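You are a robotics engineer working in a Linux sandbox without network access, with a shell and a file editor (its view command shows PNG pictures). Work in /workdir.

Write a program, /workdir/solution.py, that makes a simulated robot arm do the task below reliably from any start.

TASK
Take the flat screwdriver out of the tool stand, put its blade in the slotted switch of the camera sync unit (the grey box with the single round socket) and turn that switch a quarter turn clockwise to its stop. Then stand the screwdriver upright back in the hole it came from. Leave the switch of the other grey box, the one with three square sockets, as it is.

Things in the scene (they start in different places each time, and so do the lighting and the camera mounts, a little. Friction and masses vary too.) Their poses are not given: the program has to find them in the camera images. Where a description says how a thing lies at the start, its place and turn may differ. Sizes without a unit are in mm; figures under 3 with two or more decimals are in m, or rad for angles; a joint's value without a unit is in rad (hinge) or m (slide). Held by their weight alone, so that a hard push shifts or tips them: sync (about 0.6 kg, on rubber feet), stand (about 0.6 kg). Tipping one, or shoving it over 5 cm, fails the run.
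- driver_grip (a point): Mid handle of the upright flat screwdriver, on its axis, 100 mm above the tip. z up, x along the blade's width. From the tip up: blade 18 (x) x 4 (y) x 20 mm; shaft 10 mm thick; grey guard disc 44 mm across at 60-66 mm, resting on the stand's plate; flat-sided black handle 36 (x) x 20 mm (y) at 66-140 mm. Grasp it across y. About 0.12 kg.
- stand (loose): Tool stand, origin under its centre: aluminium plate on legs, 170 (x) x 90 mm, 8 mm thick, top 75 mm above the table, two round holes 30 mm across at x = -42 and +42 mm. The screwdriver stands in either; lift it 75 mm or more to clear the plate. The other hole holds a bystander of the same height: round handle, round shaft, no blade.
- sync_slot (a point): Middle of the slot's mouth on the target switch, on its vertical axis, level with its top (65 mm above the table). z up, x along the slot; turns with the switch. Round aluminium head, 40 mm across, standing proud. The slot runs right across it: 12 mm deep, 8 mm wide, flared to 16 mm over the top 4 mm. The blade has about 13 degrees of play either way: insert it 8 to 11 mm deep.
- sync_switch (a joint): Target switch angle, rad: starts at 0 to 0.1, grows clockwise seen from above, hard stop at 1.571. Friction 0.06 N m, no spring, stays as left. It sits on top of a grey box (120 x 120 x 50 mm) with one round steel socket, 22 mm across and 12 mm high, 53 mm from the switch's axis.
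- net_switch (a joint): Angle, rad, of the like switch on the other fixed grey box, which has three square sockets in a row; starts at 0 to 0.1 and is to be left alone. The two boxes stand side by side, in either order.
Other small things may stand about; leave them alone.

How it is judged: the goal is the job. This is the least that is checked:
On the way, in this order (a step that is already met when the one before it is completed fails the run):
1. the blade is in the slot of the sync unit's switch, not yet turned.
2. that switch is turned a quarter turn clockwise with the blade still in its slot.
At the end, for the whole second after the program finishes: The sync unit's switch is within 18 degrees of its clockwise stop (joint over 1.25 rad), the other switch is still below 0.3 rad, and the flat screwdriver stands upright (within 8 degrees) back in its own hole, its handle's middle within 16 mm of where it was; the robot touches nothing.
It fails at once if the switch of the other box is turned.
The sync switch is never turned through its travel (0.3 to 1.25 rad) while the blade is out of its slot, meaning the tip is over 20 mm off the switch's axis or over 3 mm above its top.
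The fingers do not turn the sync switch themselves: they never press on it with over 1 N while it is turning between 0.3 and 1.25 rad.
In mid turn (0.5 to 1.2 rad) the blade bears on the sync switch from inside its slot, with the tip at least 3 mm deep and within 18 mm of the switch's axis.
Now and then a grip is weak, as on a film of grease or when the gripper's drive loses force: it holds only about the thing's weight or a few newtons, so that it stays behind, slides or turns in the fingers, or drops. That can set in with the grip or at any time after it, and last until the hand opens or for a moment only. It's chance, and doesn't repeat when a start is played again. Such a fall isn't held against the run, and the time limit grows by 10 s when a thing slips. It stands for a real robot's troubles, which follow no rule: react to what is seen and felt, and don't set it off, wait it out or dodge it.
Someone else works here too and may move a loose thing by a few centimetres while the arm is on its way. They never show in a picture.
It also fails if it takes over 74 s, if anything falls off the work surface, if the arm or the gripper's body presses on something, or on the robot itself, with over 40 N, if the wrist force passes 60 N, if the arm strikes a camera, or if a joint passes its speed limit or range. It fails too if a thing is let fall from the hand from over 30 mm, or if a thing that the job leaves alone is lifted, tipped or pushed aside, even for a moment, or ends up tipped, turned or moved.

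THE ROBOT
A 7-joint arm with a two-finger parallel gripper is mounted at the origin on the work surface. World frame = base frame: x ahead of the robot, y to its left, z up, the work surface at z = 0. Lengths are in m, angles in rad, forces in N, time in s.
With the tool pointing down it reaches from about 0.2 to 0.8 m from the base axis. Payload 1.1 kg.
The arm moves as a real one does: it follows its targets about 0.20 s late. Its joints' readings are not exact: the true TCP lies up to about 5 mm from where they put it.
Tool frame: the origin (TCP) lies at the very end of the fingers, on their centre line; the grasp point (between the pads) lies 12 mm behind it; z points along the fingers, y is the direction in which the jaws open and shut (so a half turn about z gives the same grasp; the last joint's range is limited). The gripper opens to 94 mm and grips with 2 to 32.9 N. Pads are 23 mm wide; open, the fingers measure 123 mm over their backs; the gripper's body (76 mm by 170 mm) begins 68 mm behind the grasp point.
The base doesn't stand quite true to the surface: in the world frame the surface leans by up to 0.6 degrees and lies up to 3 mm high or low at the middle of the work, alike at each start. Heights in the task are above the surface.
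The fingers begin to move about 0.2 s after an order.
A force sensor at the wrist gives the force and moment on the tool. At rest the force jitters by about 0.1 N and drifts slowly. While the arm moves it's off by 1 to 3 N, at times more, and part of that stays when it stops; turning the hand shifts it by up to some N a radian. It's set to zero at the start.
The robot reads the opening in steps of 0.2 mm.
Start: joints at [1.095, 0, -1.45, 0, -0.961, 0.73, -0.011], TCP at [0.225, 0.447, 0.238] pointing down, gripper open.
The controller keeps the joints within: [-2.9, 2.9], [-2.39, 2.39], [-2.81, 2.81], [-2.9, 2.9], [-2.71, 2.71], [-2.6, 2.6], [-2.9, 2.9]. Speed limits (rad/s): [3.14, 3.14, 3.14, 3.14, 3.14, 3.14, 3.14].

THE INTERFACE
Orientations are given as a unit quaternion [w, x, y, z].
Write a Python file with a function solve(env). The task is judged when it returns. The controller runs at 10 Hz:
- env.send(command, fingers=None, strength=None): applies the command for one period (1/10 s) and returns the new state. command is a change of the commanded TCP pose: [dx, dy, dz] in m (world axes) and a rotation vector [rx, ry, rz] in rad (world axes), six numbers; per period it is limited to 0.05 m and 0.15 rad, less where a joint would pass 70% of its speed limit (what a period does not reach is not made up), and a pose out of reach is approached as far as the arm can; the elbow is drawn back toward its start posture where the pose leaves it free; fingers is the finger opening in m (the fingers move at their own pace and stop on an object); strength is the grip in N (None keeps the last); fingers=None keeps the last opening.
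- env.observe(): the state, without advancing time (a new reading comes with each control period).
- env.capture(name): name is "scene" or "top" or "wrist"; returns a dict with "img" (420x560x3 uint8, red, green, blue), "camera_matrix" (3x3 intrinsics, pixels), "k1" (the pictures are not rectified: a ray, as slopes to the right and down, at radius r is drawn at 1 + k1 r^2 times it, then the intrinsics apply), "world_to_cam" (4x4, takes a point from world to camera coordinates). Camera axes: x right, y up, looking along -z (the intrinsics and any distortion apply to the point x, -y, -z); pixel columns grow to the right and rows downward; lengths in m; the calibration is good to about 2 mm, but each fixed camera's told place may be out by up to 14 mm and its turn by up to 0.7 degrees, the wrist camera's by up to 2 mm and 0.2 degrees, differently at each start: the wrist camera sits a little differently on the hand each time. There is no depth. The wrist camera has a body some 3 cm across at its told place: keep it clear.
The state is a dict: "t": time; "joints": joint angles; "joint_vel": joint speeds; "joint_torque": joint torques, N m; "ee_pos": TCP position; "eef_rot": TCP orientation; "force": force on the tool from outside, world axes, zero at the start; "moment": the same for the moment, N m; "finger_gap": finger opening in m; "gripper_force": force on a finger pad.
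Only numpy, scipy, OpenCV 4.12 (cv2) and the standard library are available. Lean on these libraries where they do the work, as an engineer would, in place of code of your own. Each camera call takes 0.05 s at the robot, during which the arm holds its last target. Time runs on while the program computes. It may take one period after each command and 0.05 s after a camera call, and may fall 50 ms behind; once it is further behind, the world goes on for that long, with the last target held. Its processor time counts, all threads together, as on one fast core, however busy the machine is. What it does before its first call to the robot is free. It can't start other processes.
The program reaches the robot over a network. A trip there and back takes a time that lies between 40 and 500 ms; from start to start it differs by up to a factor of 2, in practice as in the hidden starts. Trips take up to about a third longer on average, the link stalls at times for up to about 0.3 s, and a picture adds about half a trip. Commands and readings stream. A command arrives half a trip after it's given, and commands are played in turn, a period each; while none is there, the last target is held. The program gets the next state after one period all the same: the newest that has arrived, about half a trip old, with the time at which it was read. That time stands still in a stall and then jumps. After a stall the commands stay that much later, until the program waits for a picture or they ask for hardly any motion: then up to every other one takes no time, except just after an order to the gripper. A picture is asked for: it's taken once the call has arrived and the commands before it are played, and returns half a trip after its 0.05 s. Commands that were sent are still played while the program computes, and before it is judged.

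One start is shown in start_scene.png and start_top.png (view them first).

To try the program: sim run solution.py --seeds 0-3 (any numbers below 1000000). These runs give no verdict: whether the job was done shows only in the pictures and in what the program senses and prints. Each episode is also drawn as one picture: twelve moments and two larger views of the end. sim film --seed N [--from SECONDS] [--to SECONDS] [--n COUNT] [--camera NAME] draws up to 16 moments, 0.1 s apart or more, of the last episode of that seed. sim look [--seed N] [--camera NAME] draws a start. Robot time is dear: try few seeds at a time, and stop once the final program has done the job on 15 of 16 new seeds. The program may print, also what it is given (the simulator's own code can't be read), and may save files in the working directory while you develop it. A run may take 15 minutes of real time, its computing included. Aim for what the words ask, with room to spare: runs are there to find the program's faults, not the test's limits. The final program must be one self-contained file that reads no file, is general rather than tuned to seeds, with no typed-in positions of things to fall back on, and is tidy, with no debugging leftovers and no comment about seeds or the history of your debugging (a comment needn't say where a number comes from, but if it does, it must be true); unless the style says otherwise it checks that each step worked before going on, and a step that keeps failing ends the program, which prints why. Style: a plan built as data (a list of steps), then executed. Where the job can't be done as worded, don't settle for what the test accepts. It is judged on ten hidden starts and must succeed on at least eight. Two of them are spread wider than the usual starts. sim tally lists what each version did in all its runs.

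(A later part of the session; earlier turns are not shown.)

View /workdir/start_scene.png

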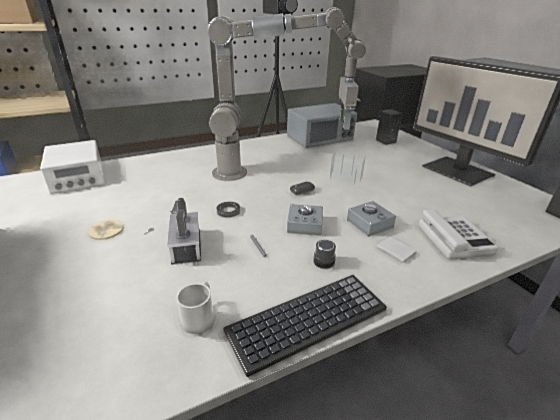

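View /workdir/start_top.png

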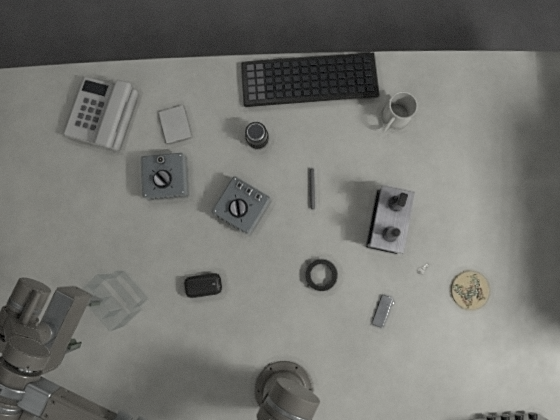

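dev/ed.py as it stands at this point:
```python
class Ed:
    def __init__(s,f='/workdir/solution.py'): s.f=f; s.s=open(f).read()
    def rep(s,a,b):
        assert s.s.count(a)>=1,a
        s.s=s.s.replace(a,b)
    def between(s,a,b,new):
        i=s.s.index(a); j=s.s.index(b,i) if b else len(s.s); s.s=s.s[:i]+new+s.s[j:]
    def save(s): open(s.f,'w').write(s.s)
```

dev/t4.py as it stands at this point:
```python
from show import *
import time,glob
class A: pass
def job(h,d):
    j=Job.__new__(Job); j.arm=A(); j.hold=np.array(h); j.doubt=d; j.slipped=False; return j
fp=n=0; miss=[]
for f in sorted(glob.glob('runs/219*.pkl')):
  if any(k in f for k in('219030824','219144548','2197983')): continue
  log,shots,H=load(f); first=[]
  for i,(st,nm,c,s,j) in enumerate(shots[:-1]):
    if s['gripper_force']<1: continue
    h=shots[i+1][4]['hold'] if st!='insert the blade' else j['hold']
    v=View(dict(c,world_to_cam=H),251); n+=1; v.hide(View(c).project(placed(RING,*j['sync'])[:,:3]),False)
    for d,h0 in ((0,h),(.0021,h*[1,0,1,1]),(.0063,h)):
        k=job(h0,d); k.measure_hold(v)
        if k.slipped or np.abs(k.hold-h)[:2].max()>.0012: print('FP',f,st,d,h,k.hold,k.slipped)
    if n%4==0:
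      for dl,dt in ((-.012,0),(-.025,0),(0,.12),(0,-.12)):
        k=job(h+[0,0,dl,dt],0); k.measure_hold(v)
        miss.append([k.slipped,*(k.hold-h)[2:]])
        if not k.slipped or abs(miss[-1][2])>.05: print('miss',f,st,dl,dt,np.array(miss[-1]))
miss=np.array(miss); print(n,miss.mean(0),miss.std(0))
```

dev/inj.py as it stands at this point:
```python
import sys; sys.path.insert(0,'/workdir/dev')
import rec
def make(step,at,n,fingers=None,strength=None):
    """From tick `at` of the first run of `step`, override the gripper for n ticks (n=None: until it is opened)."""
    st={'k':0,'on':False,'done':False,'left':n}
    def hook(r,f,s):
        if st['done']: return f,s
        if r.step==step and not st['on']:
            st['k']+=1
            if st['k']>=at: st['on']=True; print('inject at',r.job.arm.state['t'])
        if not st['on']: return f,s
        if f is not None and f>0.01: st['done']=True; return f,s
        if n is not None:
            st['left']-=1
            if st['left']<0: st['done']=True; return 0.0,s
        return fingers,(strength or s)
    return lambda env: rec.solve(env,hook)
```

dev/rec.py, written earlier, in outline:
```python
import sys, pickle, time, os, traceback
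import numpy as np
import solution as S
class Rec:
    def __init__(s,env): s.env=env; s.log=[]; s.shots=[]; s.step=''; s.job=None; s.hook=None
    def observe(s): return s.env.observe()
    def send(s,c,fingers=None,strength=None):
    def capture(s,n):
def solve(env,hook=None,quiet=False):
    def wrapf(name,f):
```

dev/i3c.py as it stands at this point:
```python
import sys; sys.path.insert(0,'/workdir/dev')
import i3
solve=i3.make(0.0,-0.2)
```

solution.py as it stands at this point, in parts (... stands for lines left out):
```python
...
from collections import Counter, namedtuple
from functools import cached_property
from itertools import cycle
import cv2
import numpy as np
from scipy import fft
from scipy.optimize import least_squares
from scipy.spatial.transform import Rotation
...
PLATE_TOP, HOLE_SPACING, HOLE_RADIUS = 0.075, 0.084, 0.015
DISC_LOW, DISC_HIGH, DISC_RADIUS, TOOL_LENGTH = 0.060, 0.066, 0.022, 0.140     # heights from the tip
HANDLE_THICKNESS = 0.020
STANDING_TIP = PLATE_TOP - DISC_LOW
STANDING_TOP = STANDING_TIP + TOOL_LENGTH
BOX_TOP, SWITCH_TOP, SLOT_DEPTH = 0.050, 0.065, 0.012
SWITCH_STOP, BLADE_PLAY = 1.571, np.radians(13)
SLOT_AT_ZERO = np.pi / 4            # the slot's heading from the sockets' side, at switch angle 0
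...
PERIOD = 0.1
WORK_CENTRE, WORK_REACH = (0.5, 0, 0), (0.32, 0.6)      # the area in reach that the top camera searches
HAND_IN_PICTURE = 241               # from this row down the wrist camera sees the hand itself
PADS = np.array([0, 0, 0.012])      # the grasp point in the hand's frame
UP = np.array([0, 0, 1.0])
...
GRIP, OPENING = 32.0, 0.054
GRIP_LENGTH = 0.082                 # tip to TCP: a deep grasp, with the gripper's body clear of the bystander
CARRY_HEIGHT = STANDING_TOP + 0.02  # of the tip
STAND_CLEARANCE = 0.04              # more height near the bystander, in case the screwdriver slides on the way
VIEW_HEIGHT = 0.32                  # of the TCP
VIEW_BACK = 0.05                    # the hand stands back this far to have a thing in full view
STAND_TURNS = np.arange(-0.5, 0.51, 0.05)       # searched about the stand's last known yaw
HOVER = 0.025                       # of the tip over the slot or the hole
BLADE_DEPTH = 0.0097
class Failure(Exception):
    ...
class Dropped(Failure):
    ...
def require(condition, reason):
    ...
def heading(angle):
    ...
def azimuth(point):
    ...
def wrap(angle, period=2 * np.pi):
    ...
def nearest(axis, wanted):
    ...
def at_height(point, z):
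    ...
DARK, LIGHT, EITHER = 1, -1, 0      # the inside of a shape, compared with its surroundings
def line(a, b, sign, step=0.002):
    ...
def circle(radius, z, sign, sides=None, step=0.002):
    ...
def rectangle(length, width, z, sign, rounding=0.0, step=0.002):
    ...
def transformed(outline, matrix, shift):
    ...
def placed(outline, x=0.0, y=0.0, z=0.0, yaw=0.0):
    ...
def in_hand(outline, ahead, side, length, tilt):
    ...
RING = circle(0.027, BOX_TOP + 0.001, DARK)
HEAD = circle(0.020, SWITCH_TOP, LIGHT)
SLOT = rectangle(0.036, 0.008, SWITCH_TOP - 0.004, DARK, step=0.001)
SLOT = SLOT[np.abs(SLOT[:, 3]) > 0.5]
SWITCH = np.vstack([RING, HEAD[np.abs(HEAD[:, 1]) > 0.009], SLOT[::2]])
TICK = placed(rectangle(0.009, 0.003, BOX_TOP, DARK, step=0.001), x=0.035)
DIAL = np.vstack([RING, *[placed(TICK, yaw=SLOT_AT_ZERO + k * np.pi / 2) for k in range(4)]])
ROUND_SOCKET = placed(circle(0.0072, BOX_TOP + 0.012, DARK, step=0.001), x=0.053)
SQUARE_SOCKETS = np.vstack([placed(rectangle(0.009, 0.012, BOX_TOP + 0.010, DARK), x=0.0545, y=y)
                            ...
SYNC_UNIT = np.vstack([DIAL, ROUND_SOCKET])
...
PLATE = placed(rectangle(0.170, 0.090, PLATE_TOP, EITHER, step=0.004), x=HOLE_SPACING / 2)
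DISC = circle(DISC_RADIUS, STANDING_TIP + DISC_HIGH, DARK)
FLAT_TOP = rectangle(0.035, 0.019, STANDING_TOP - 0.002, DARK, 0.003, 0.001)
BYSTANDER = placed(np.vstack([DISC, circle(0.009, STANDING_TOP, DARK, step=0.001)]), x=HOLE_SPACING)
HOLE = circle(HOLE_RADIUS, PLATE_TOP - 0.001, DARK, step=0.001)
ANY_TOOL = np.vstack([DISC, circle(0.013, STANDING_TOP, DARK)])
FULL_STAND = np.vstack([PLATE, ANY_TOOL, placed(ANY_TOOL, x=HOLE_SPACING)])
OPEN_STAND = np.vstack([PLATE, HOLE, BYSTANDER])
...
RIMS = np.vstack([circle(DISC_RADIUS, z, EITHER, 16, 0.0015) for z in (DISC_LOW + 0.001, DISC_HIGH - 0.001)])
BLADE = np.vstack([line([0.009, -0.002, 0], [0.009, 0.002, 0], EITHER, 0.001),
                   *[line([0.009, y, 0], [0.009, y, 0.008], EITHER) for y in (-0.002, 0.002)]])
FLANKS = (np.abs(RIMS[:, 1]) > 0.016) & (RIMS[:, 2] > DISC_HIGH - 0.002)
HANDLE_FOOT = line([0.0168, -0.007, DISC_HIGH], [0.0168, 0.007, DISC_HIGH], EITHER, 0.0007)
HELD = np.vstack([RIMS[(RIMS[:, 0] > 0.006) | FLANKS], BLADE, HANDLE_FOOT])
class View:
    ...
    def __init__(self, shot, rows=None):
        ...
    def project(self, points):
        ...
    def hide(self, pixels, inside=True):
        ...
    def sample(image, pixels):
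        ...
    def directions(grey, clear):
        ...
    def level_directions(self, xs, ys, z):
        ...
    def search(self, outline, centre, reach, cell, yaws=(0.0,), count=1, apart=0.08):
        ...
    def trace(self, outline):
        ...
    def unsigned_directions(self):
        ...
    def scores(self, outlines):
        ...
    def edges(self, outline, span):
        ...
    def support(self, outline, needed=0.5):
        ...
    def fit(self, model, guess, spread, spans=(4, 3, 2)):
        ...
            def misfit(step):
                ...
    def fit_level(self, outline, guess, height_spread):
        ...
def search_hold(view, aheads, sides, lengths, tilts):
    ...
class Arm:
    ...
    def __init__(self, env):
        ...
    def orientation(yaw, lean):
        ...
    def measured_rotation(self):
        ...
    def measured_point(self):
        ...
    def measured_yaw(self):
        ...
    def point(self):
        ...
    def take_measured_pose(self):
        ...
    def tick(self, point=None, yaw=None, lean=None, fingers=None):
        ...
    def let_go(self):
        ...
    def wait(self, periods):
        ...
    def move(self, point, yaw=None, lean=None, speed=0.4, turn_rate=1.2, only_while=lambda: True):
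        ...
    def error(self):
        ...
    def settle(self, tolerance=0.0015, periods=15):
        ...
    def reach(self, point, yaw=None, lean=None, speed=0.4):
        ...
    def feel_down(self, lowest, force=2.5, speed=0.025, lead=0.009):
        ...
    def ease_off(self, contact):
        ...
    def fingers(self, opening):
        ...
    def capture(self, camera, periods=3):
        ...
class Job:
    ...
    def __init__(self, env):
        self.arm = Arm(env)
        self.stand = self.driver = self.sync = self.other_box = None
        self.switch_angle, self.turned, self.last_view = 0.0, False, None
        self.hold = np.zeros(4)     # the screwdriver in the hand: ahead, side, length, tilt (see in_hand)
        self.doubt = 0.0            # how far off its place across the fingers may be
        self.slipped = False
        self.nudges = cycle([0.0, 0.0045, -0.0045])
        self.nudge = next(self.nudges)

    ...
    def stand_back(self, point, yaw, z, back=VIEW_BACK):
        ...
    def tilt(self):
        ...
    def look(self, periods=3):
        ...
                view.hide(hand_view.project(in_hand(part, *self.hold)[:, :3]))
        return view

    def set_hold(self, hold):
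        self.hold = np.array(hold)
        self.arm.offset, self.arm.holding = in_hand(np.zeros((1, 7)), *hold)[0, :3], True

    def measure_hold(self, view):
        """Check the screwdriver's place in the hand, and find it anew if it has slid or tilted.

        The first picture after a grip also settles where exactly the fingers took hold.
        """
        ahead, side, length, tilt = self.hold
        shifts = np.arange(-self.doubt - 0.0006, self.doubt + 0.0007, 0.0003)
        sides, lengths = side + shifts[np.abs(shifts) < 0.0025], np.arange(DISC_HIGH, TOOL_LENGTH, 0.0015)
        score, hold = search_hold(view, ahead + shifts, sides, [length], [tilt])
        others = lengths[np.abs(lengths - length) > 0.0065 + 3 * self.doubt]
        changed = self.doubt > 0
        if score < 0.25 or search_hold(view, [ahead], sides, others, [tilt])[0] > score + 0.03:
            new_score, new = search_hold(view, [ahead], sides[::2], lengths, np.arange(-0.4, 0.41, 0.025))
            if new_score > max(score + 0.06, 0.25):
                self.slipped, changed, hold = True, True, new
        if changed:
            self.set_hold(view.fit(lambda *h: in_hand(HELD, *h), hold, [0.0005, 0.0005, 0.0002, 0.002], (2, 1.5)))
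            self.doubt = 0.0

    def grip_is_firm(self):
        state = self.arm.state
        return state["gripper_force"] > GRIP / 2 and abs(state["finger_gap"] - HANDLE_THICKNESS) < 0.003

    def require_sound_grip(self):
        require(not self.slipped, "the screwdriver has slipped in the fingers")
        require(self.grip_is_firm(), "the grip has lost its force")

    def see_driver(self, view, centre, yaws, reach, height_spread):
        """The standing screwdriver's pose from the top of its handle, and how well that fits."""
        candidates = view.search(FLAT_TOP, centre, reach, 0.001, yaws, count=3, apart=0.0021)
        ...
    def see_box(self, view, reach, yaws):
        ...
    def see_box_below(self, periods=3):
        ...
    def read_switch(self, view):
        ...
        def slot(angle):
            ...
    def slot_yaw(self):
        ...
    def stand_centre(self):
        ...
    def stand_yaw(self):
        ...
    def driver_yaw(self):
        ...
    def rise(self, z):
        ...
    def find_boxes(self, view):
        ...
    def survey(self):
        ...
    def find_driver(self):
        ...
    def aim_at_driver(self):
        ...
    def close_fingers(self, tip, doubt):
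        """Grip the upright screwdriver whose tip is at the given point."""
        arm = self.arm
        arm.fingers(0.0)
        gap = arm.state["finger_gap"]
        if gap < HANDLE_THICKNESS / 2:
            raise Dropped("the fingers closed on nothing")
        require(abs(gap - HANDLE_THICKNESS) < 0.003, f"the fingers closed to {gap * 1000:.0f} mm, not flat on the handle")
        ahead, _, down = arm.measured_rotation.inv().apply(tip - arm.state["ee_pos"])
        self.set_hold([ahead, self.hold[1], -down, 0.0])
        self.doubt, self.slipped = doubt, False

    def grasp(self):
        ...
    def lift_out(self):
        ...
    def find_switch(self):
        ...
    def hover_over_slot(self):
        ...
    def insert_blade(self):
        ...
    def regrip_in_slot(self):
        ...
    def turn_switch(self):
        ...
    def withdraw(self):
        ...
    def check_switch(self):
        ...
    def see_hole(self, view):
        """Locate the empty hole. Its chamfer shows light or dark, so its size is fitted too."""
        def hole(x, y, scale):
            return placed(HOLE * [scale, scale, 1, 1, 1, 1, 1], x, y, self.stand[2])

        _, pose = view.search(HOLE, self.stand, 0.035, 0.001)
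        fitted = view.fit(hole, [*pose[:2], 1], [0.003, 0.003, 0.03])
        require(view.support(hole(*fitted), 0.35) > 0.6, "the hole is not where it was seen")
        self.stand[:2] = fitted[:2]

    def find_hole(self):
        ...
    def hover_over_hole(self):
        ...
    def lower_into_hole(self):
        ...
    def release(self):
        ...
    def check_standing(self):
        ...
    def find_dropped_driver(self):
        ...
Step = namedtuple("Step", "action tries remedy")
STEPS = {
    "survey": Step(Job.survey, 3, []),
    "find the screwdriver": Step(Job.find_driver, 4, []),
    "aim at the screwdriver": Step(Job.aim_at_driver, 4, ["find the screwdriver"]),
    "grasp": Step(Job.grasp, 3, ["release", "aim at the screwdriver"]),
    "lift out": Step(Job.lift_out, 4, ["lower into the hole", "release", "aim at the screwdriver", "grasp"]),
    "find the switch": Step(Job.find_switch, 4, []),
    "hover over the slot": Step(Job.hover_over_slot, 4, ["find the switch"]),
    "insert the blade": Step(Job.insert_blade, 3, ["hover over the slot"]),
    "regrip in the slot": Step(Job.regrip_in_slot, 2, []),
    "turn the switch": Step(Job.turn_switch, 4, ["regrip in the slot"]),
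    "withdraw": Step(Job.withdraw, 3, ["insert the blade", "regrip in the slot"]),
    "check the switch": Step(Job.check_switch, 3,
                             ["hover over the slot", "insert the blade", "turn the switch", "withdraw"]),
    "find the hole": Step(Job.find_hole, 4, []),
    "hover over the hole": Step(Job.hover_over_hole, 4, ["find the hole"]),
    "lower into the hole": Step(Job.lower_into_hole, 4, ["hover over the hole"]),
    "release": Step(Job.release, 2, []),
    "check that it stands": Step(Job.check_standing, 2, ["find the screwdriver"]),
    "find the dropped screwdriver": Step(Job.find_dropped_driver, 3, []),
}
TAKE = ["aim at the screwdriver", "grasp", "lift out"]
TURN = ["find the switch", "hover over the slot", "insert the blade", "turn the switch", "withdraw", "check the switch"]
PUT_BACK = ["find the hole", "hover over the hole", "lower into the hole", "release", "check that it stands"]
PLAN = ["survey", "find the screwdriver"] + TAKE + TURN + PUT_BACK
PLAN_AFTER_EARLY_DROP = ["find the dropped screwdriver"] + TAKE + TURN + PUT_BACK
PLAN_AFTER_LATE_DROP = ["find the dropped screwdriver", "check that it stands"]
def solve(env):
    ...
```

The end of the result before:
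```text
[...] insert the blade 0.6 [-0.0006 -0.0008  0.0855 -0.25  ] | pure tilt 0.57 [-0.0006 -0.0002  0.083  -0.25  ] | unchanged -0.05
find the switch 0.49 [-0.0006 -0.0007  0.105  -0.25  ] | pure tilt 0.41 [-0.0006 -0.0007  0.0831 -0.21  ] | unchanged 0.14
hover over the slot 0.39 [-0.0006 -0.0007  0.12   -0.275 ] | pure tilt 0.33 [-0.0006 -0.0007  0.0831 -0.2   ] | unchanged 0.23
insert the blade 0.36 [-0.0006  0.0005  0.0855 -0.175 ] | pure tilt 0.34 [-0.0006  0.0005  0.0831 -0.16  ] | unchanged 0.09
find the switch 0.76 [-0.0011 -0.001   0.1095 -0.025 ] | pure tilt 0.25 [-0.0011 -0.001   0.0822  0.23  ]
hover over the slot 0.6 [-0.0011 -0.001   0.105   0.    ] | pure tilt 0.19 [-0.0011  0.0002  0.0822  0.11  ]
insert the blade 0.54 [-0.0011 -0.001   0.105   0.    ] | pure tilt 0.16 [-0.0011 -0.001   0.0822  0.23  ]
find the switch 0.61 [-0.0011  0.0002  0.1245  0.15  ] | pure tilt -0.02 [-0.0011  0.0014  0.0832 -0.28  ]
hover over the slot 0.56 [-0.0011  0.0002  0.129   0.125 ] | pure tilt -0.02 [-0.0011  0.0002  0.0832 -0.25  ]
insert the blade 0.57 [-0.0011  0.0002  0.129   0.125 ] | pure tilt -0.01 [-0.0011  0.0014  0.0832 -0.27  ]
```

```bash
cd /workdir/dev; python3 - <<'E'
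from ed import *
e=Ed()
e.between('    def measure_hold(','    def grip_is_firm(','''    def measure_hold(self, view):
        """Check the screwdriver's place in the hand, and find it anew if it has slid or tilted.

        The first picture after a grip also settles where exactly the fingers took hold.
        """
        ahead, side, length, tilt = self.hold
        shifts = np.arange(-self.doubt - 0.0006, self.doubt + 0.0007, 0.0003)
        sides = side + shifts[np.abs(shifts) < 0.0025]
        lengths, tilts = np.arange(DISC_HIGH, TOOL_LENGTH, 0.0015), np.arange(-0.4, 0.41, 0.025)
        score, hold = search_hold(view, ahead + shifts, sides, [length], [tilt])
        slid = search_hold(view, [ahead], sides, lengths[np.abs(lengths - length) > 0.0065 + 3 * self.doubt], [tilt])
        changed = self.doubt > 0
        if score < 0.25 or slid[0] > score + 0.03:
            tilted = search_hold(view, [ahead], sides, [length], np.arange(-0.4, 0.41, 0.01))
            both = search_hold(view, [ahead], sides[::2], lengths, tilts)
            new_score, new = max(slid, tilted, key=lambda found: found[0])
            if both[0] > new_score + 0.1:       # the simpler explanation wins unless it is clearly worse
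                new_score, new = both
            if new_score > max(score + 0.06, 0.25):
                self.slipped, changed, hold = True, True, new
        if changed:
            self.set_hold(view.fit(lambda *h: in_hand(HELD, *h), hold, [0.0005, 0.0005, 0.0002, 0.002], (2, 1.5)))
            self.doubt = 0.0

''')
e.save()
E
python3 t4.py
mk(){ printf "import sys; sys.path.insert(0,'/workdir/dev')\nimport inj\nsolve=$2\n" > $1.py; }
mk j1 "inj.make('lift out',1,10,fingers=0.0215)"
mk j2 "inj.make('turn the switch',10,None,fingers=0.0215,strength=2)"
mk j3 "inj.make('withdraw',1,6,fingers=0.0215)"
cd ..; f(){ sed 's/peaks (forces.*limit)//; /printed:/d; /drawn/d; /1 run/d' | cut -c1-170 | awk '/ hold /{print substr($0,1,86); next}1'; }
sim run dev/j1.py --seeds 37 | f; sim run dev/j2.py --seeds 38 | f; sim run dev/j3.py --seeds 39 | f; sim run dev/i3c.py --seeds 20 | f
```

```text
miss runs/219017681.pkl lift out 0 -0.12 [ 1.      0.0107 -0.1201]
miss runs/219017681.pkl withdraw 0 -0.12 [ 1.      0.0092 -0.1217]
miss runs/219157165.pkl insert the blade -0.012 0 [ 1.      0.0051 -0.067 ]
miss runs/219157165.pkl insert the blade -0.025 0 [ 1.      0.0051 -0.067 ]
miss runs/219157165.pkl insert the blade 0 0.12 [ 1.      0.0051 -0.067 ]
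miss runs/219157165.pkl insert the blade 0 -0.12 [ 1.      0.0051 -0.067 ]
miss runs/219158397.pkl withdraw 0 -0.12 [ 1.      0.0099 -0.1208]
98 [ 1.      0.0011 -0.0153] [0.     0.0021 0.0266]
seed 37: ran (46.61 s, 0.5 s of it while the program computed)
  : {'wrist_N': 11.33, 'joint_speed': 0.53}
    inject at 9.375
    10.9 s, lift out: the screwdriver has slipped in the fingers
    11.2 s, lower into the hole: the screwdriver slipped out of the fingers
    Done at 45.2 s: the switch stands at 1.56 rad.
    /workdir/dev/runs/221435952.pkl
      0.4 survey                   hold [0. 0. 0. 0.] ang 0.000 stand [ 0.4361 -0.173 
      3.8 find the screwdriver     hold [0. 0. 0. 0.] ang 0.000 stand [ 0.4286 -0.1705
      5.0 aim at the screwdriver   hold [0. 0. 0. 0.] ang 0.000 stand [ 0.4282 -0.1712
      9.4 grasp                    hold [-0.0008  0.      0.083   0.    ] ang 0.000 st
     10.9 lift out                 hold [-0.0006  0.0027  0.1365  0.0743] ang 0.000 st
     11.2 lower into the hole      hold [-0.0006  0.0027  0.1365  0.0743] ang 0.000 st
     13.3 find the dropped screwdriver hold [-0.0006  0.0027  0.1365  0.0743] ang 0.00
     14.6 aim at the screwdriver   hold [-0.0006  0.0027  0.1365  0.0743] ang 0.000 st
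     19.0 grasp                    hold [-0.0009  0.0027  0.083   0.    ] ang 0.000 st
     20.5 lift out                 hold [-0.0011  0.0003  0.0831 -0.0012] ang 0.000 st
     23.4 find the switch          hold [-0.0011  0.0003  0.0831 -0.0012] ang 0.007 st
     24.8 hover over the slot      hold [-0.0011  0.0003  0.0831 -0.0012] ang 0.007 st
     28.1 insert the blade         hold [-0.0011  0.0003  0.0831 -0.0012] ang 0.007 st
     33.6 turn the switch          hold [-0.0011  0.0003  0.0831 -0.0012] ang 1.571 st
     34.6 withdraw                 hold [-0.0011  0.0003  0.0831 -0.0012] ang 1.571 st
     34.6 check the switch         hold [-0.0011  0.0003  0.0831 -0.0012] ang 1.564 st
     37.6 find the hole            hold [-0.0011  0.0003  0.0831 -0.0012] ang 1.564 st
     39.2 hover over the hole      hold [-0.0011  0.0003  0.0831 -0.0012] ang 1.564 st
     43.2 lower into the hole      hold [-0.0011  0.0003  0.0831 -0.0012] ang 1.564 st
     44.3 release                  hold [-0.0011  0.0003  0.0831 -0.0012] ang 1.564 st
     45.2 check that it stands     hold [-0.0011  0.0003  0.0831 -0.0012] ang 1.564 st
seed 38: ran (42.73 s, 0.44 s of it while the program computed)
  : {'wrist_N': 12.12, 'joint_speed': 0.46}; upsets: ['sync was moved 34 mm at 4.9 s']
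    inject at 18.8083
    20.0 s, turn the switch: the grip gave way in the turn
    Done at 41.4 s: the switch stands at 1.57 rad.
    /workdir/dev/runs/221515403.pkl
      0.5 survey                   hold [0. 0. 0. 0.] ang 0.000 stand [ 0.498 -0.18   
      4.0 find the screwdriver     hold [0. 0. 0. 0.] ang 0.000 stand [ 0.498 -0.2    
      5.5 aim at the screwdriver   hold [0. 0. 0. 0.] ang 0.000 stand [ 0.492  -0.2013
      9.9 grasp                    hold [-0.0004  0.      0.0831  0.    ] ang 0.000 st
     11.5 lift out                 hold [-0.0007 -0.0005  0.0831 -0.0036] ang 0.000 st
     14.0 find the switch          hold [-0.0007 -0.0005  0.0831 -0.0036] ang 0.031 st
     15.3 hover over the slot      hold [-0.0007 -0.0005  0.0831 -0.0036] ang 0.031 st
     17.9 insert the blade         hold [-0.0007 -0.0005  0.0831 -0.0036] ang 0.031 st
     20.0 turn the switch          hold [-0.0007 -0.0005  0.0831 -0.0036] ang 0.044 st
     24.6 regrip in the slot       hold [ 0.0005 -0.0005  0.0829 -0.0044] ang 0.044 st
     29.6 turn the switch          hold [ 0.0005 -0.0005  0.0829 -0.0044] ang 1.571 st
     30.7 withdraw                 hold [ 0.0005 -0.0005  0.0829 -0.0044] ang 1.571 st
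     30.7 check the switch         hold [ 0.0005 -0.0005  0.0829 -0.0044] ang 1.568 st
     33.1 find the hole            hold [ 0.0005 -0.0005  0.0829 -0.0044] ang 1.568 st
     34.9 hover over the hole      hold [ 0.0005 -0.0005  0.0829 -0.0044] ang 1.568 st
     39.3 lower into the hole      hold [ 0.0005 -0.0005  0.0829 -0.0044] ang 1.568 st
     40.4 release                  hold [ 0.0005 -0.0005  0.0829 -0.0044] ang 1.568 st
     41.4 check that it stands     hold [ 0.0005 -0.0005  0.0829 -0.0044] ang 1.568 st
seed 39: ran (49.17 s, 0.43 s of it while the program computed)
  : {'wrist_N': 8.13, 'joint_speed': 0.38}
    inject at 27.0583
    28.2 s, withdraw: the screwdriver has slipped in the fingers
    Done at 47.8 s: the switch stands at 1.56 rad.
    /workdir/dev/runs/221608681.pkl
      0.4 survey                   hold [0. 0. 0. 0.] ang 0.000 stand [ 0.554 -0.304  
      4.4 find the screwdriver     hold [0. 0. 0. 0.] ang 0.000 stand [ 0.6376 -0.3099
      5.6 aim at the screwdriver   hold [0. 0. 0. 0.] ang 0.000 stand [ 0.6404 -0.307 
     10.4 grasp                    hold [0.     0.     0.0821 0.    ] ang 0.000 stand 
     11.8 lift out                 hold [-0.0005 -0.001   0.0821 -0.0031] ang 0.000 st
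     15.9 find the switch          hold [-0.0005 -0.001   0.0821 -0.0031] ang 0.082 st
     17.2 hover over the slot      hold [-0.0005 -0.001   0.0821 -0.0031] ang 0.082 st
     21.6 insert the blade         hold [-0.0005 -0.001   0.0821 -0.0031] ang 0.082 st
     27.1 turn the switch          hold [-0.0005 -0.001   0.0821 -0.0031] ang 1.571 st
     28.2 withdraw                 hold [-0.0005 -0.0013  0.1186 -0.0021] ang 1.571 st
     31.4 insert the blade         hold [-0.0005 -0.0013  0.1186 -0.0021] ang 1.571 st
     34.6 regrip in the slot       hold [-0.0013 -0.0002  0.0832  0.0011] ang 1.571 st
     35.6 withdraw                 hold [-0.0013 -0.0002  0.0832  0.0011] ang 1.571 st
     35.6 check the switch         hold [-0.0013 -0.0002  0.0832  0.0011] ang 1.556 st
     39.5 find the hole            hold [-0.0013 -0.0002  0.0832  0.0011] ang 1.556 st
     41.6 hover over the hole      hold [-0.0013 -0.0002  0.0832  0.0011] ang 1.556 st
     45.8 lower into the hole      hold [-0.0013 -0.0002  0.0832  0.0011] ang 1.556 st
     46.9 release                  hold [-0.0013 -0.0002  0.0832  0.0011] ang 1.556 st
     47.8 check that it stands     hold [-0.0013 -0.0002  0.0832  0.0011] ang 1.556 st
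seed 20: ran (46.43 s, 1.04 s of it while the program computed)
  : {'wrist_N': 13.18, 'joint_speed': 0.41}; upsets: ['sync was moved 26 mm at 19.1 s']
    true length 0.08306769035996968 tilt -0.2 t 16.4167
    24.0 s, turn the switch: the screwdriver has slipped in the fingers
    Done at 45.0 s: the switch stands at 1.57 rad.
    /workdir/dev/runs/221682183.pkl
      0.4 survey                   hold [0. 0. 0. 0.] ang 0.000 stand [ 0.4999 -0.197 
      4.0 find the screwdriver     hold [0. 0. 0. 0.] ang 0.000 stand [ 0.424  -0.1596
      5.3 aim at the screwdriver   hold [0. 0. 0. 0.] ang 0.000 stand [ 0.4242 -0.1599
      9.6 grasp                    hold [-0.0006  0.      0.083   0.    ] ang 0.000 st
     16.4 lift out                 hold [-0.0006 -0.0002  0.0831 -0.0021] ang 0.000 st
     19.7 find the switch          hold [-0.0006 -0.0002  0.0831 -0.2004] ang 0.063 st
     21.4 hover over the slot      hold [-0.0006 -0.0002  0.0831 -0.2004] ang 0.063 st
     24.0 insert the blade         hold [-0.0006 -0.0002  0.0831 -0.2004] ang 0.063 st
     24.0 turn the switch          hold [-0.0006 -0.0002  0.0831 -0.2004] ang 0.063 st
     27.2 regrip in the slot       hold [ 0.0025 -0.0004  0.083  -0.003 ] ang 0.063 st
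     32.4 turn the switch          hold [ 0.0025 -0.0004  0.083  -0.003 ] ang 1.571 st
     33.4 withdraw                 hold [ 0.0025 -0.0004  0.083  -0.003 ] ang 1.571 st
     33.4 check the switch         hold [ 0.0025 -0.0004  0.083  -0.003 ] ang 1.570 st
     36.9 find the hole            hold [ 0.0025 -0.0004  0.083  -0.003 ] ang 1.570 st
     38.7 hover over the hole      hold [ 0.0025 -0.0004  0.083  -0.003 ] ang 1.570 st
     43.0 lower into the hole      hold [ 0.0025 -0.0004  0.083  -0.003 ] ang 1.570 st
     44.0 release                  hold [ 0.0025 -0.0004  0.083  -0.003 ] ang 1.570 st
     45.0 check that it stands     hold [ 0.0025 -0.0004  0.083  -0.003 ] ang 1.570 st
```

```bash
cd /workdir/dev; python3 - <<'E'
from ed import *
e=Ed()
e.rep('self.set_hold([ahead, self.hold[1], -down, 0.0])','self.set_hold([ahead, 0.0, -down, 0.0])')
e.rep('''        self.nudges = cycle([0.0, 0.0045, -0.0045])
        self.nudge = next(self.nudges)
''','''        self.nudge, self.nudges = 0.0, cycle([0.0045, -0.0045])     # shifts to try when the blade misses the hole
''')
e.rep('''        self.stand[:2] = fitted[:2]
''','''        if np.linalg.norm(fitted[:2] - self.stand[:2]) > 0.004:
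            self.nudge = 0.0
        self.stand[:2] = fitted[:2]
''')
e.save()
E
cat > j4.py <<'E'
import sys; sys.path.insert(0,'/workdir/dev')
import rec, numpy as np
S=rec.S
for name,d in (('aim at the screwdriver',(.022,-.025)),('grasp',(-.008,.018)),('find the hole',(-.03,.025)),('lower into the hole',(.012,.02))):
    def mk(orig,d,done):
        def act(job):
            if not done: done.append(1); job.stand[:2]+=d; job.driver[:2]+=d
            orig.action(job)
        return orig._replace(action=act)
    S.STEPS[name]=mk(S.STEPS[name],d,[])
def solve(env): rec.solve(env,quiet=True)
E
cd ..; sim run dev/j4.py --seeds 40 | cut -c1-200; awk 'length>120{print FILENAME": "FNR" "length}' solution.py; sed -n '1,/^# -* the arm/p' solution.py
```

```text
seed 40: ran (48.16 s, 0.54 s of it while the program computed)
  peaks (forces smoothed over 0.04 s; joint_speed as a share of its limit): {'wrist_N': 23.95, 'joint_speed': 0.48}
  printed:
    5.8 s, aim at the screwdriver: the flat handle is not where it was seen
    9.1 s, grasp: the screwdriver has been moved
    33.6 s, find the hole: the stand has been moved
    38.8 s, lower into the hole: the blade came down on the plate
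    Done at 46.8 s: the switch stands at 1.57 rad.
    /workdir/dev/runs/221811699.pkl
seed 40 drawn, picture: /workdir/pics/film_49_40.png
1 run
solution.py: 631 122
"""Turn the sync unit's switch with the flat screwdriver, then stand the screwdriver back in its hole.

The top camera gives rough places; the wrist camera gives exact ones just before each contact, and shows
how the screwdriver sits in the hand. Contacts are made by feel. The plan is at the end of the file.
Units: m, rad, N, s.
"""
from collections import Counter, namedtuple
from functools import cached_property
from itertools import cycle

import cv2
import numpy as np
from scipy import fft
from scipy.optimize import least_squares
from scipy.spatial.transform import Rotation

cv2.setNumThreads(1)

# The things
PLATE_TOP, HOLE_SPACING, HOLE_RADIUS = 0.075, 0.084, 0.015
DISC_LOW, DISC_HIGH, DISC_RADIUS, TOOL_LENGTH = 0.060, 0.066, 0.022, 0.140     # heights from the tip
HANDLE_THICKNESS = 0.020
STANDING_TIP = PLATE_TOP - DISC_LOW
STANDING_TOP = STANDING_TIP + TOOL_LENGTH
BOX_TOP, SWITCH_TOP, SLOT_DEPTH = 0.050, 0.065, 0.012
SWITCH_STOP, BLADE_PLAY = 1.571, np.radians(13)
SLOT_AT_ZERO = np.pi / 4            # the slot's heading from the sockets' side, at switch angle 0

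# The robot
PERIOD = 0.1
WORK_CENTRE, WORK_REACH = (0.5, 0, 0), (0.32, 0.6)      # the area in reach that the top camera searches
HAND_IN_PICTURE = 241               # from this row down the wrist camera sees the hand itself
PADS = np.array([0, 0, 0.012])      # the grasp point in the hand's frame
UP = np.array([0, 0, 1.0])

# The way of working
GRIP, OPENING = 32.0, 0.054
GRIP_LENGTH = 0.082                 # tip to TCP: a deep grasp, with the gripper's body clear of the bystander
CARRY_HEIGHT = STANDING_TOP + 0.02  # of the tip
STAND_CLEARANCE = 0.04              # more height near the bystander, in case the screwdriver slides on the way
VIEW_HEIGHT = 0.32                  # of the TCP
VIEW_BACK = 0.05                    # the hand stands back this far to have a thing in full view
STAND_TURNS = np.arange(-0.5, 0.51, 0.05)       # searched about the stand's last known yaw
HOVER = 0.025                       # of the tip over the slot or the hole
BLADE_DEPTH = 0.0097


class Failure(Exception):
    """A step did not work."""


class Dropped(Failure):
    """The screwdriver has left the fingers."""


def require(condition, reason):
    if not condition:
        raise Failure(reason)


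def heading(angle):
    return np.array([np.cos(angle), np.sin(angle), 0.0])


def azimuth(point):
    return np.arctan2(point[1], point[0])


def wrap(angle, period=2 * np.pi):
    return (angle + period / 2) % period - period / 2


def nearest(axis, wanted):
    """The one of an axis's two headings that is nearest to the wanted one."""
    return wanted + wrap(axis - wanted, np.pi)


def at_height(point, z):
    return np.array([point[0], point[1], z])


# ---------------------------------------------------------------- outlines
# An outline is an array of edge samples, a row each: point (3), tangent (3), sign.
# Closed shapes run anticlockwise seen from above.
DARK, LIGHT, EITHER = 1, -1, 0      # the inside of a shape, compared with its surroundings


def line(a, b, sign, step=0.002):
    a, b = np.asarray(a, float), np.asarray(b, float)
    length = np.linalg.norm(b - a)
    n = max(1, round(length / step))
    points = a + np.outer((np.arange(n) + 0.5) / n, b - a)
    return np.c_[points, np.tile([*(b - a) / length, sign], (n, 1))]


def circle(radius, z, sign, sides=None, step=0.002):
    sides = sides or round(2 * np.pi * radius / step)
    corners = [radius * heading(a) + z * UP for a in np.linspace(0, 2 * np.pi, sides + 1)]
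    return np.vstack([line(a, b, sign, step) for a, b in zip(corners, corners[1:])])


def rectangle(length, width, z, sign, rounding=0.0, step=0.002):
    x, y, r = length / 2, width / 2, rounding
    half = np.vstack([line([x, r - y, z], [x, y - r, z], sign, step),
                      line([x - r, y, z], [r - x, y, z], sign, step)])
    return np.vstack([half, placed(half, yaw=np.pi)])


def transformed(outline, matrix, shift):
    return np.c_[outline[:, :3] @ matrix.T + shift, outline[:, 3:6] @ matrix.T, outline[:, 6]]


def placed(outline, x=0.0, y=0.0, z=0.0, yaw=0.0):
    c, s = np.cos(yaw), np.sin(yaw)
    return transformed(outline, np.array([[c, -s, 0], [s, c, 0], [0, 0, 1]]), [x, y, z])


def in_hand(outline, ahead, side, length, tilt):
    """The screwdriver's outline in the hand's frame, slid along its axis and tilted about the pads."""
    c, s = np.cos(tilt), np.sin(tilt)
    matrix = np.array([[c, 0, -s], [0, 1, 0], [s, 0, c]])
    return transformed(outline, matrix, PADS + matrix @ ([ahead, side, -length] - PADS))


# The boxes: origin on the table under the switch, x toward the sockets (the switch: along its slot).
RING = circle(0.027, BOX_TOP + 0.001, DARK)
HEAD = circle(0.020, SWITCH_TOP, LIGHT)
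SLOT = rectangle(0.036, 0.008, SWITCH_TOP - 0.004, DARK, step=0.001)
SLOT = SLOT[np.abs(SLOT[:, 3]) > 0.5]
SWITCH = np.vstack([RING, HEAD[np.abs(HEAD[:, 1]) > 0.009], SLOT[::2]])
TICK = placed(rectangle(0.009, 0.003, BOX_TOP, DARK, step=0.001), x=0.035)
DIAL = np.vstack([RING, *[placed(TICK, yaw=SLOT_AT_ZERO + k * np.pi / 2) for k in range(4)]])
ROUND_SOCKET = placed(circle(0.0072, BOX_TOP + 0.012, DARK, step=0.001), x=0.053)
SQUARE_SOCKETS = np.vstack([placed(rectangle(0.009, 0.012, BOX_TOP + 0.010, DARK), x=0.0545, y=y)
                            for y in (-0.030, 0, 0.030)])
SYNC_UNIT = np.vstack([DIAL, ROUND_SOCKET])

# The stand: origin on the table under the screwdriver's hole, x toward the bystander.
PLATE = placed(rectangle(0.170, 0.090, PLATE_TOP, EITHER, step=0.004), x=HOLE_SPACING / 2)
DISC = circle(DISC_RADIUS, STANDING_TIP + DISC_HIGH, DARK)
FLAT_TOP = rectangle(0.035, 0.019, STANDING_TOP - 0.002, DARK, 0.003, 0.001)
BYSTANDER = placed(np.vstack([DISC, circle(0.009, STANDING_TOP, DARK, step=0.001)]), x=HOLE_SPACING)
HOLE = circle(HOLE_RADIUS, PLATE_TOP - 0.001, DARK, step=0.001)
ANY_TOOL = np.vstack([DISC, circle(0.013, STANDING_TOP, DARK)])
FULL_STAND = np.vstack([PLATE, ANY_TOOL, placed(ANY_TOOL, x=HOLE_SPACING)])
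OPEN_STAND = np.vstack([PLATE, HOLE, BYSTANDER])

# The screwdriver as the wrist camera sees it in the hand: origin at the tip, x toward the camera.
RIMS = np.vstack([circle(DISC_RADIUS, z, EITHER, 16, 0.0015) for z in (DISC_LOW + 0.001, DISC_HIGH - 0.001)])
BLADE = np.vstack([line([0.009, -0.002, 0], [0.009, 0.002, 0], EITHER, 0.001),
                   *[line([0.009, y, 0], [0.009, y, 0.008], EITHER) for y in (-0.002, 0.002)]])
FLANKS = (np.abs(RIMS[:, 1]) > 0.016) & (RIMS[:, 2] > DISC_HIGH - 0.002)
HANDLE_FOOT = line([0.0168, -0.007, DISC_HIGH], [0.0168, 0.007, DISC_HIGH], EITHER, 0.0007)
HELD = np.vstack([RIMS[(RIMS[:, 0] > 0.006) | FLANKS], BLADE, HANDLE_FOOT])


# ---------------------------------------------------------------- pictures
class View:
    """One calibrated picture, in which outlines can be searched for and fitted."""

    def __init__(self, shot, rows=None):
        self.grey = cv2.cvtColor(shot["img"], cv2.COLOR_RGB2GRAY).astype(np.float32)
        self.smooth = cv2.GaussianBlur(self.grey, (0, 0), 0.7)
        self.intrinsics, self.k1 = np.asarray(shot["camera_matrix"], float), shot["k1"]
        to_camera = np.diag([1.0, -1, -1, 1]) @ shot["world_to_cam"]
        self.matrix, self.shift = to_camera[:3, :3], to_camera[:3, 3]
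        self.clear = np.zeros_like(self.grey)
        self.clear[2:rows or -2, 2:-2] = 1

    def project(self, points):
        local = np.asarray(points) @ self.matrix.T + self.shift
        slopes = local[..., :2] / np.maximum(local[..., 2:], 1e-3)
        radius2 = np.minimum((slopes ** 2).sum(-1, keepdims=True), 1.5)
        return slopes * (1 + self.k1 * radius2) * np.diag(self.intrinsics)[:2] + self.intrinsics[:2, 2]

    def hide(self, pixels, inside=True):
        """Disregard the rim of a convex shape, and its inside too unless told not to."""
        hull = cv2.convexHull(np.round(pixels).astype(np.int32))
        cv2.polylines(self.clear, [hull], True, 0, 3)
        if inside:
            cv2.fillConvexPoly(self.clear, hull, 0)

    @staticmethod
    def sample(image, pixels):
        return cv2.remap(image, pixels.astype(np.float32), None, cv2.INTER_LINEAR)

    @staticmethod
    def directions(grey, clear):
        """Brightness gradients as complex numbers, of length near 1 at any clear edge."""
        level = np.log(grey + 20)
        slope = (cv2.Sobel(level, cv2.CV_32F, 1, 0) + 1j * cv2.Sobel(level, cv2.CV_32F, 0, 1)) / 8
        slope *= cv2.erode(clear, np.ones((3, 3))) > 0.99
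        return slope / np.hypot(np.abs(slope), 0.04)

    def level_directions(self, xs, ys, z):
        pixels = self.project(np.stack([*np.meshgrid(xs, ys), np.full((len(ys), len(xs)), z)], -1))
        first, second = pixels[len(ys) // 2, len(xs) // 2:][:2]
        blurred = cv2.GaussianBlur(self.grey, (0, 0), np.clip(np.linalg.norm(second - first) / 2, 0.5, 5))
        return self.directions(self.sample(blurred, pixels), self.sample(self.clear, pixels))

    def search(self, outline, centre, reach, cell, yaws=(0.0,), count=1, apart=0.08):
        """The best places of a level outline within reach of centre (x, y, z), as (score, pose)."""
        margin = int(np.hypot(*outline[:, :2].T).max() / cell) + 2
        half = np.ceil(np.broadcast_to(reach, 2) / cell).astype(int) + margin
        xs, ys = (centre[i] + cell * np.arange(-half[i], half[i] + 1) for i in (0, 1))
        shape = fft.next_fast_len(len(ys)), fft.next_fast_len(len(xs))
        heights, layers = np.round(outline[:, 2] / 0.012), []
        for height in np.unique(heights):
            field = self.level_directions(xs, ys, centre[2] + outline[heights == height, 2].mean())
            for signed in (True, False):
                rows = (heights == height) & ((outline[:, 6] != EITHER) == signed)
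                if rows.any():
                    layers.append((rows, signed, fft.fft2(field if signed else field ** 2, shape)))
        scores = []
        for yaw in yaws:
            turned = placed(outline, yaw=yaw)
            cells = np.round(turned[:, :2] / cell).astype(int)
            normals, spectrum = turned[:, 4] - 1j * turned[:, 3], 0
            for rows, signed, field in layers:
                kernel = np.zeros(shape, np.complex64)
                weights = normals[rows] * turned[rows, 6] if signed else normals[rows] ** 2
                np.add.at(kernel, (cells[rows, 1], cells[rows, 0]), weights)
                spectrum = spectrum + field * fft.fft2(kernel).conj()
            scores.append(fft.ifft2(spectrum).real[margin:len(ys) - margin, margin:len(xs) - margin])
        scores = np.array(scores) / len(outline)
        best, best_yaw, found = scores.max(0), scores.argmax(0), []
        for _ in range(count):
            _, score, _, (i, j) = cv2.minMaxLoc(best)
            found.append((score, np.array([xs[i + margin], ys[j + margin], centre[2], yaws[best_yaw[j, i]]])))
            cv2.circle(best, (i, j), int(apart / cell), -1, -1)
        return found if count > 1 else found[0]

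    def trace(self, outline):
        """Pixels of an outline's samples, and its directions there."""
        pixels = self.project(outline[..., :3])
        along = self.project(outline[..., :3] + 1e-4 * outline[..., 3:6]) - pixels
        return pixels, along / (np.linalg.norm(along, axis=-1, keepdims=True) + 1e-12)

    @cached_property
    def unsigned_directions(self):
        field = self.directions(self.smooth, self.clear) ** 2
        return np.dstack([field.real, field.imag, self.clear])

    def scores(self, outlines):
        """How well the visible part of each of a stack of outlines lies along edges of either sign."""
        pixels, along = self.trace(outlines)
        values = self.sample(self.unsigned_directions, pixels)
        normals = (along[..., 1] - 1j * along[..., 0]) ** 2
        visible = np.maximum(values[..., 2].mean(1), 0.3)
        return (values[..., 0] * normals.real + values[..., 1] * normals.imag).mean(1) / visible

    def edges(self, outline, span):
        """Look across each sample for its edge: pixel, normal, offset to the edge, found, in sight."""
        pixels, along = self.trace(outline)
        normals = along[:, ::-1] * [-1, 1]
        offsets = np.arange(-span - 1, span + 1.01, 0.5)
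        across = pixels[:, None] + offsets[:, None] * normals[:, None]
        profile = sum(self.sample(self.smooth, across + k * along[:, None]) for k in (-1, 0, 1)) / 3
        slope = profile[:, 2:] - profile[:, :-2]
        slope = np.where(outline[:, 6:] == EITHER, np.abs(slope), slope * outline[:, 6:])
        peak = (slope[:, 1:-1] >= slope[:, :-2]) & (slope[:, 1:-1] > slope[:, 2:])
        nearness = np.exp(-0.5 * (offsets[2:-2] / span) ** 2)
        rows, k = np.arange(len(outline)), np.argmax(peak * slope[:, 1:-1] * nearness, axis=1)
        before, top, after = slope[rows, k], slope[rows, k + 1], slope[rows, k + 2]
        offset = offsets[k + 2] + 0.25 * (before - after) / np.minimum(before - 2 * top + after, -1e-6)
        in_sight = self.sample(self.clear, across).min(1) > 0.99
        found = in_sight & peak[rows, k] & (top > 1.2 + 0.015 * profile.mean(1))
        return pixels, normals, offset, found, in_sight

    def support(self, outline, needed=0.5):
        """The share of an outline's visible part that lies on edges, counting at least needed as visible."""
        _, _, offset, found, in_sight = self.edges(outline, 2)
        return (found & (np.abs(offset) < 1.3)).sum() / max(in_sight.sum(), needed * len(outline))

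    def fit(self, model, guess, spread, spans=(4, 3, 2)):
        """Parameters that lay model(*parameters) on the edges, given a guess good to about spread."""
        guess, spread = np.asarray(guess, float), np.asarray(spread, float)
        change = np.zeros(len(guess))
        for span in spans:
            pixels, normals, offset, found, _ = self.edges(model(*guess + change * spread), span)
            targets, normals = (pixels + offset[:, None] * normals)[found], normals[found]

            def misfit(step):
                points = model(*guess + (change + step) * spread)[found, :3]
                distance = ((self.project(points) - targets) * normals).sum(1)
                return np.r_[np.arcsinh(distance * 4 / span), change + step]

            change = change + least_squares(misfit, 0 * change, max_nfev=6).x
        return guess + change * spread

    def fit_level(self, outline, guess, height_spread):
        return self.fit(lambda *pose: placed(outline, *pose), guess, [0.003, 0.003, height_spread, 0.1])


def search_hold(view, aheads, sides, lengths, tilts):
    """Score and value of the hold (see in_hand) that fits a picture best.

    Tilting and sliding upward count against a hold, since gravity does neither.
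    """
    grid = np.stack(np.meshgrid(aheads, sides, lengths), -1).reshape(-1, 3)
    upward = 0.12 * (grid[:, 2] < GRIP_LENGTH - 0.003)
    best_score, best = -np.inf, None
    for tilt in tilts:
        base = in_hand(HELD, 0, 0, 0, tilt)
        shifts = np.array([in_hand(HELD, *unit, tilt) - base for unit in np.eye(3)])
        scores = view.scores(base + np.tensordot(grid, shifts, 1)) - 0.15 * abs(tilt) - upward
        if scores.max() > best_score:
            best_score, best = scores.max(), np.r_[grid[scores.argmax()], tilt]
    return best_score, best


# ---------------------------------------------------------------- the arm
```

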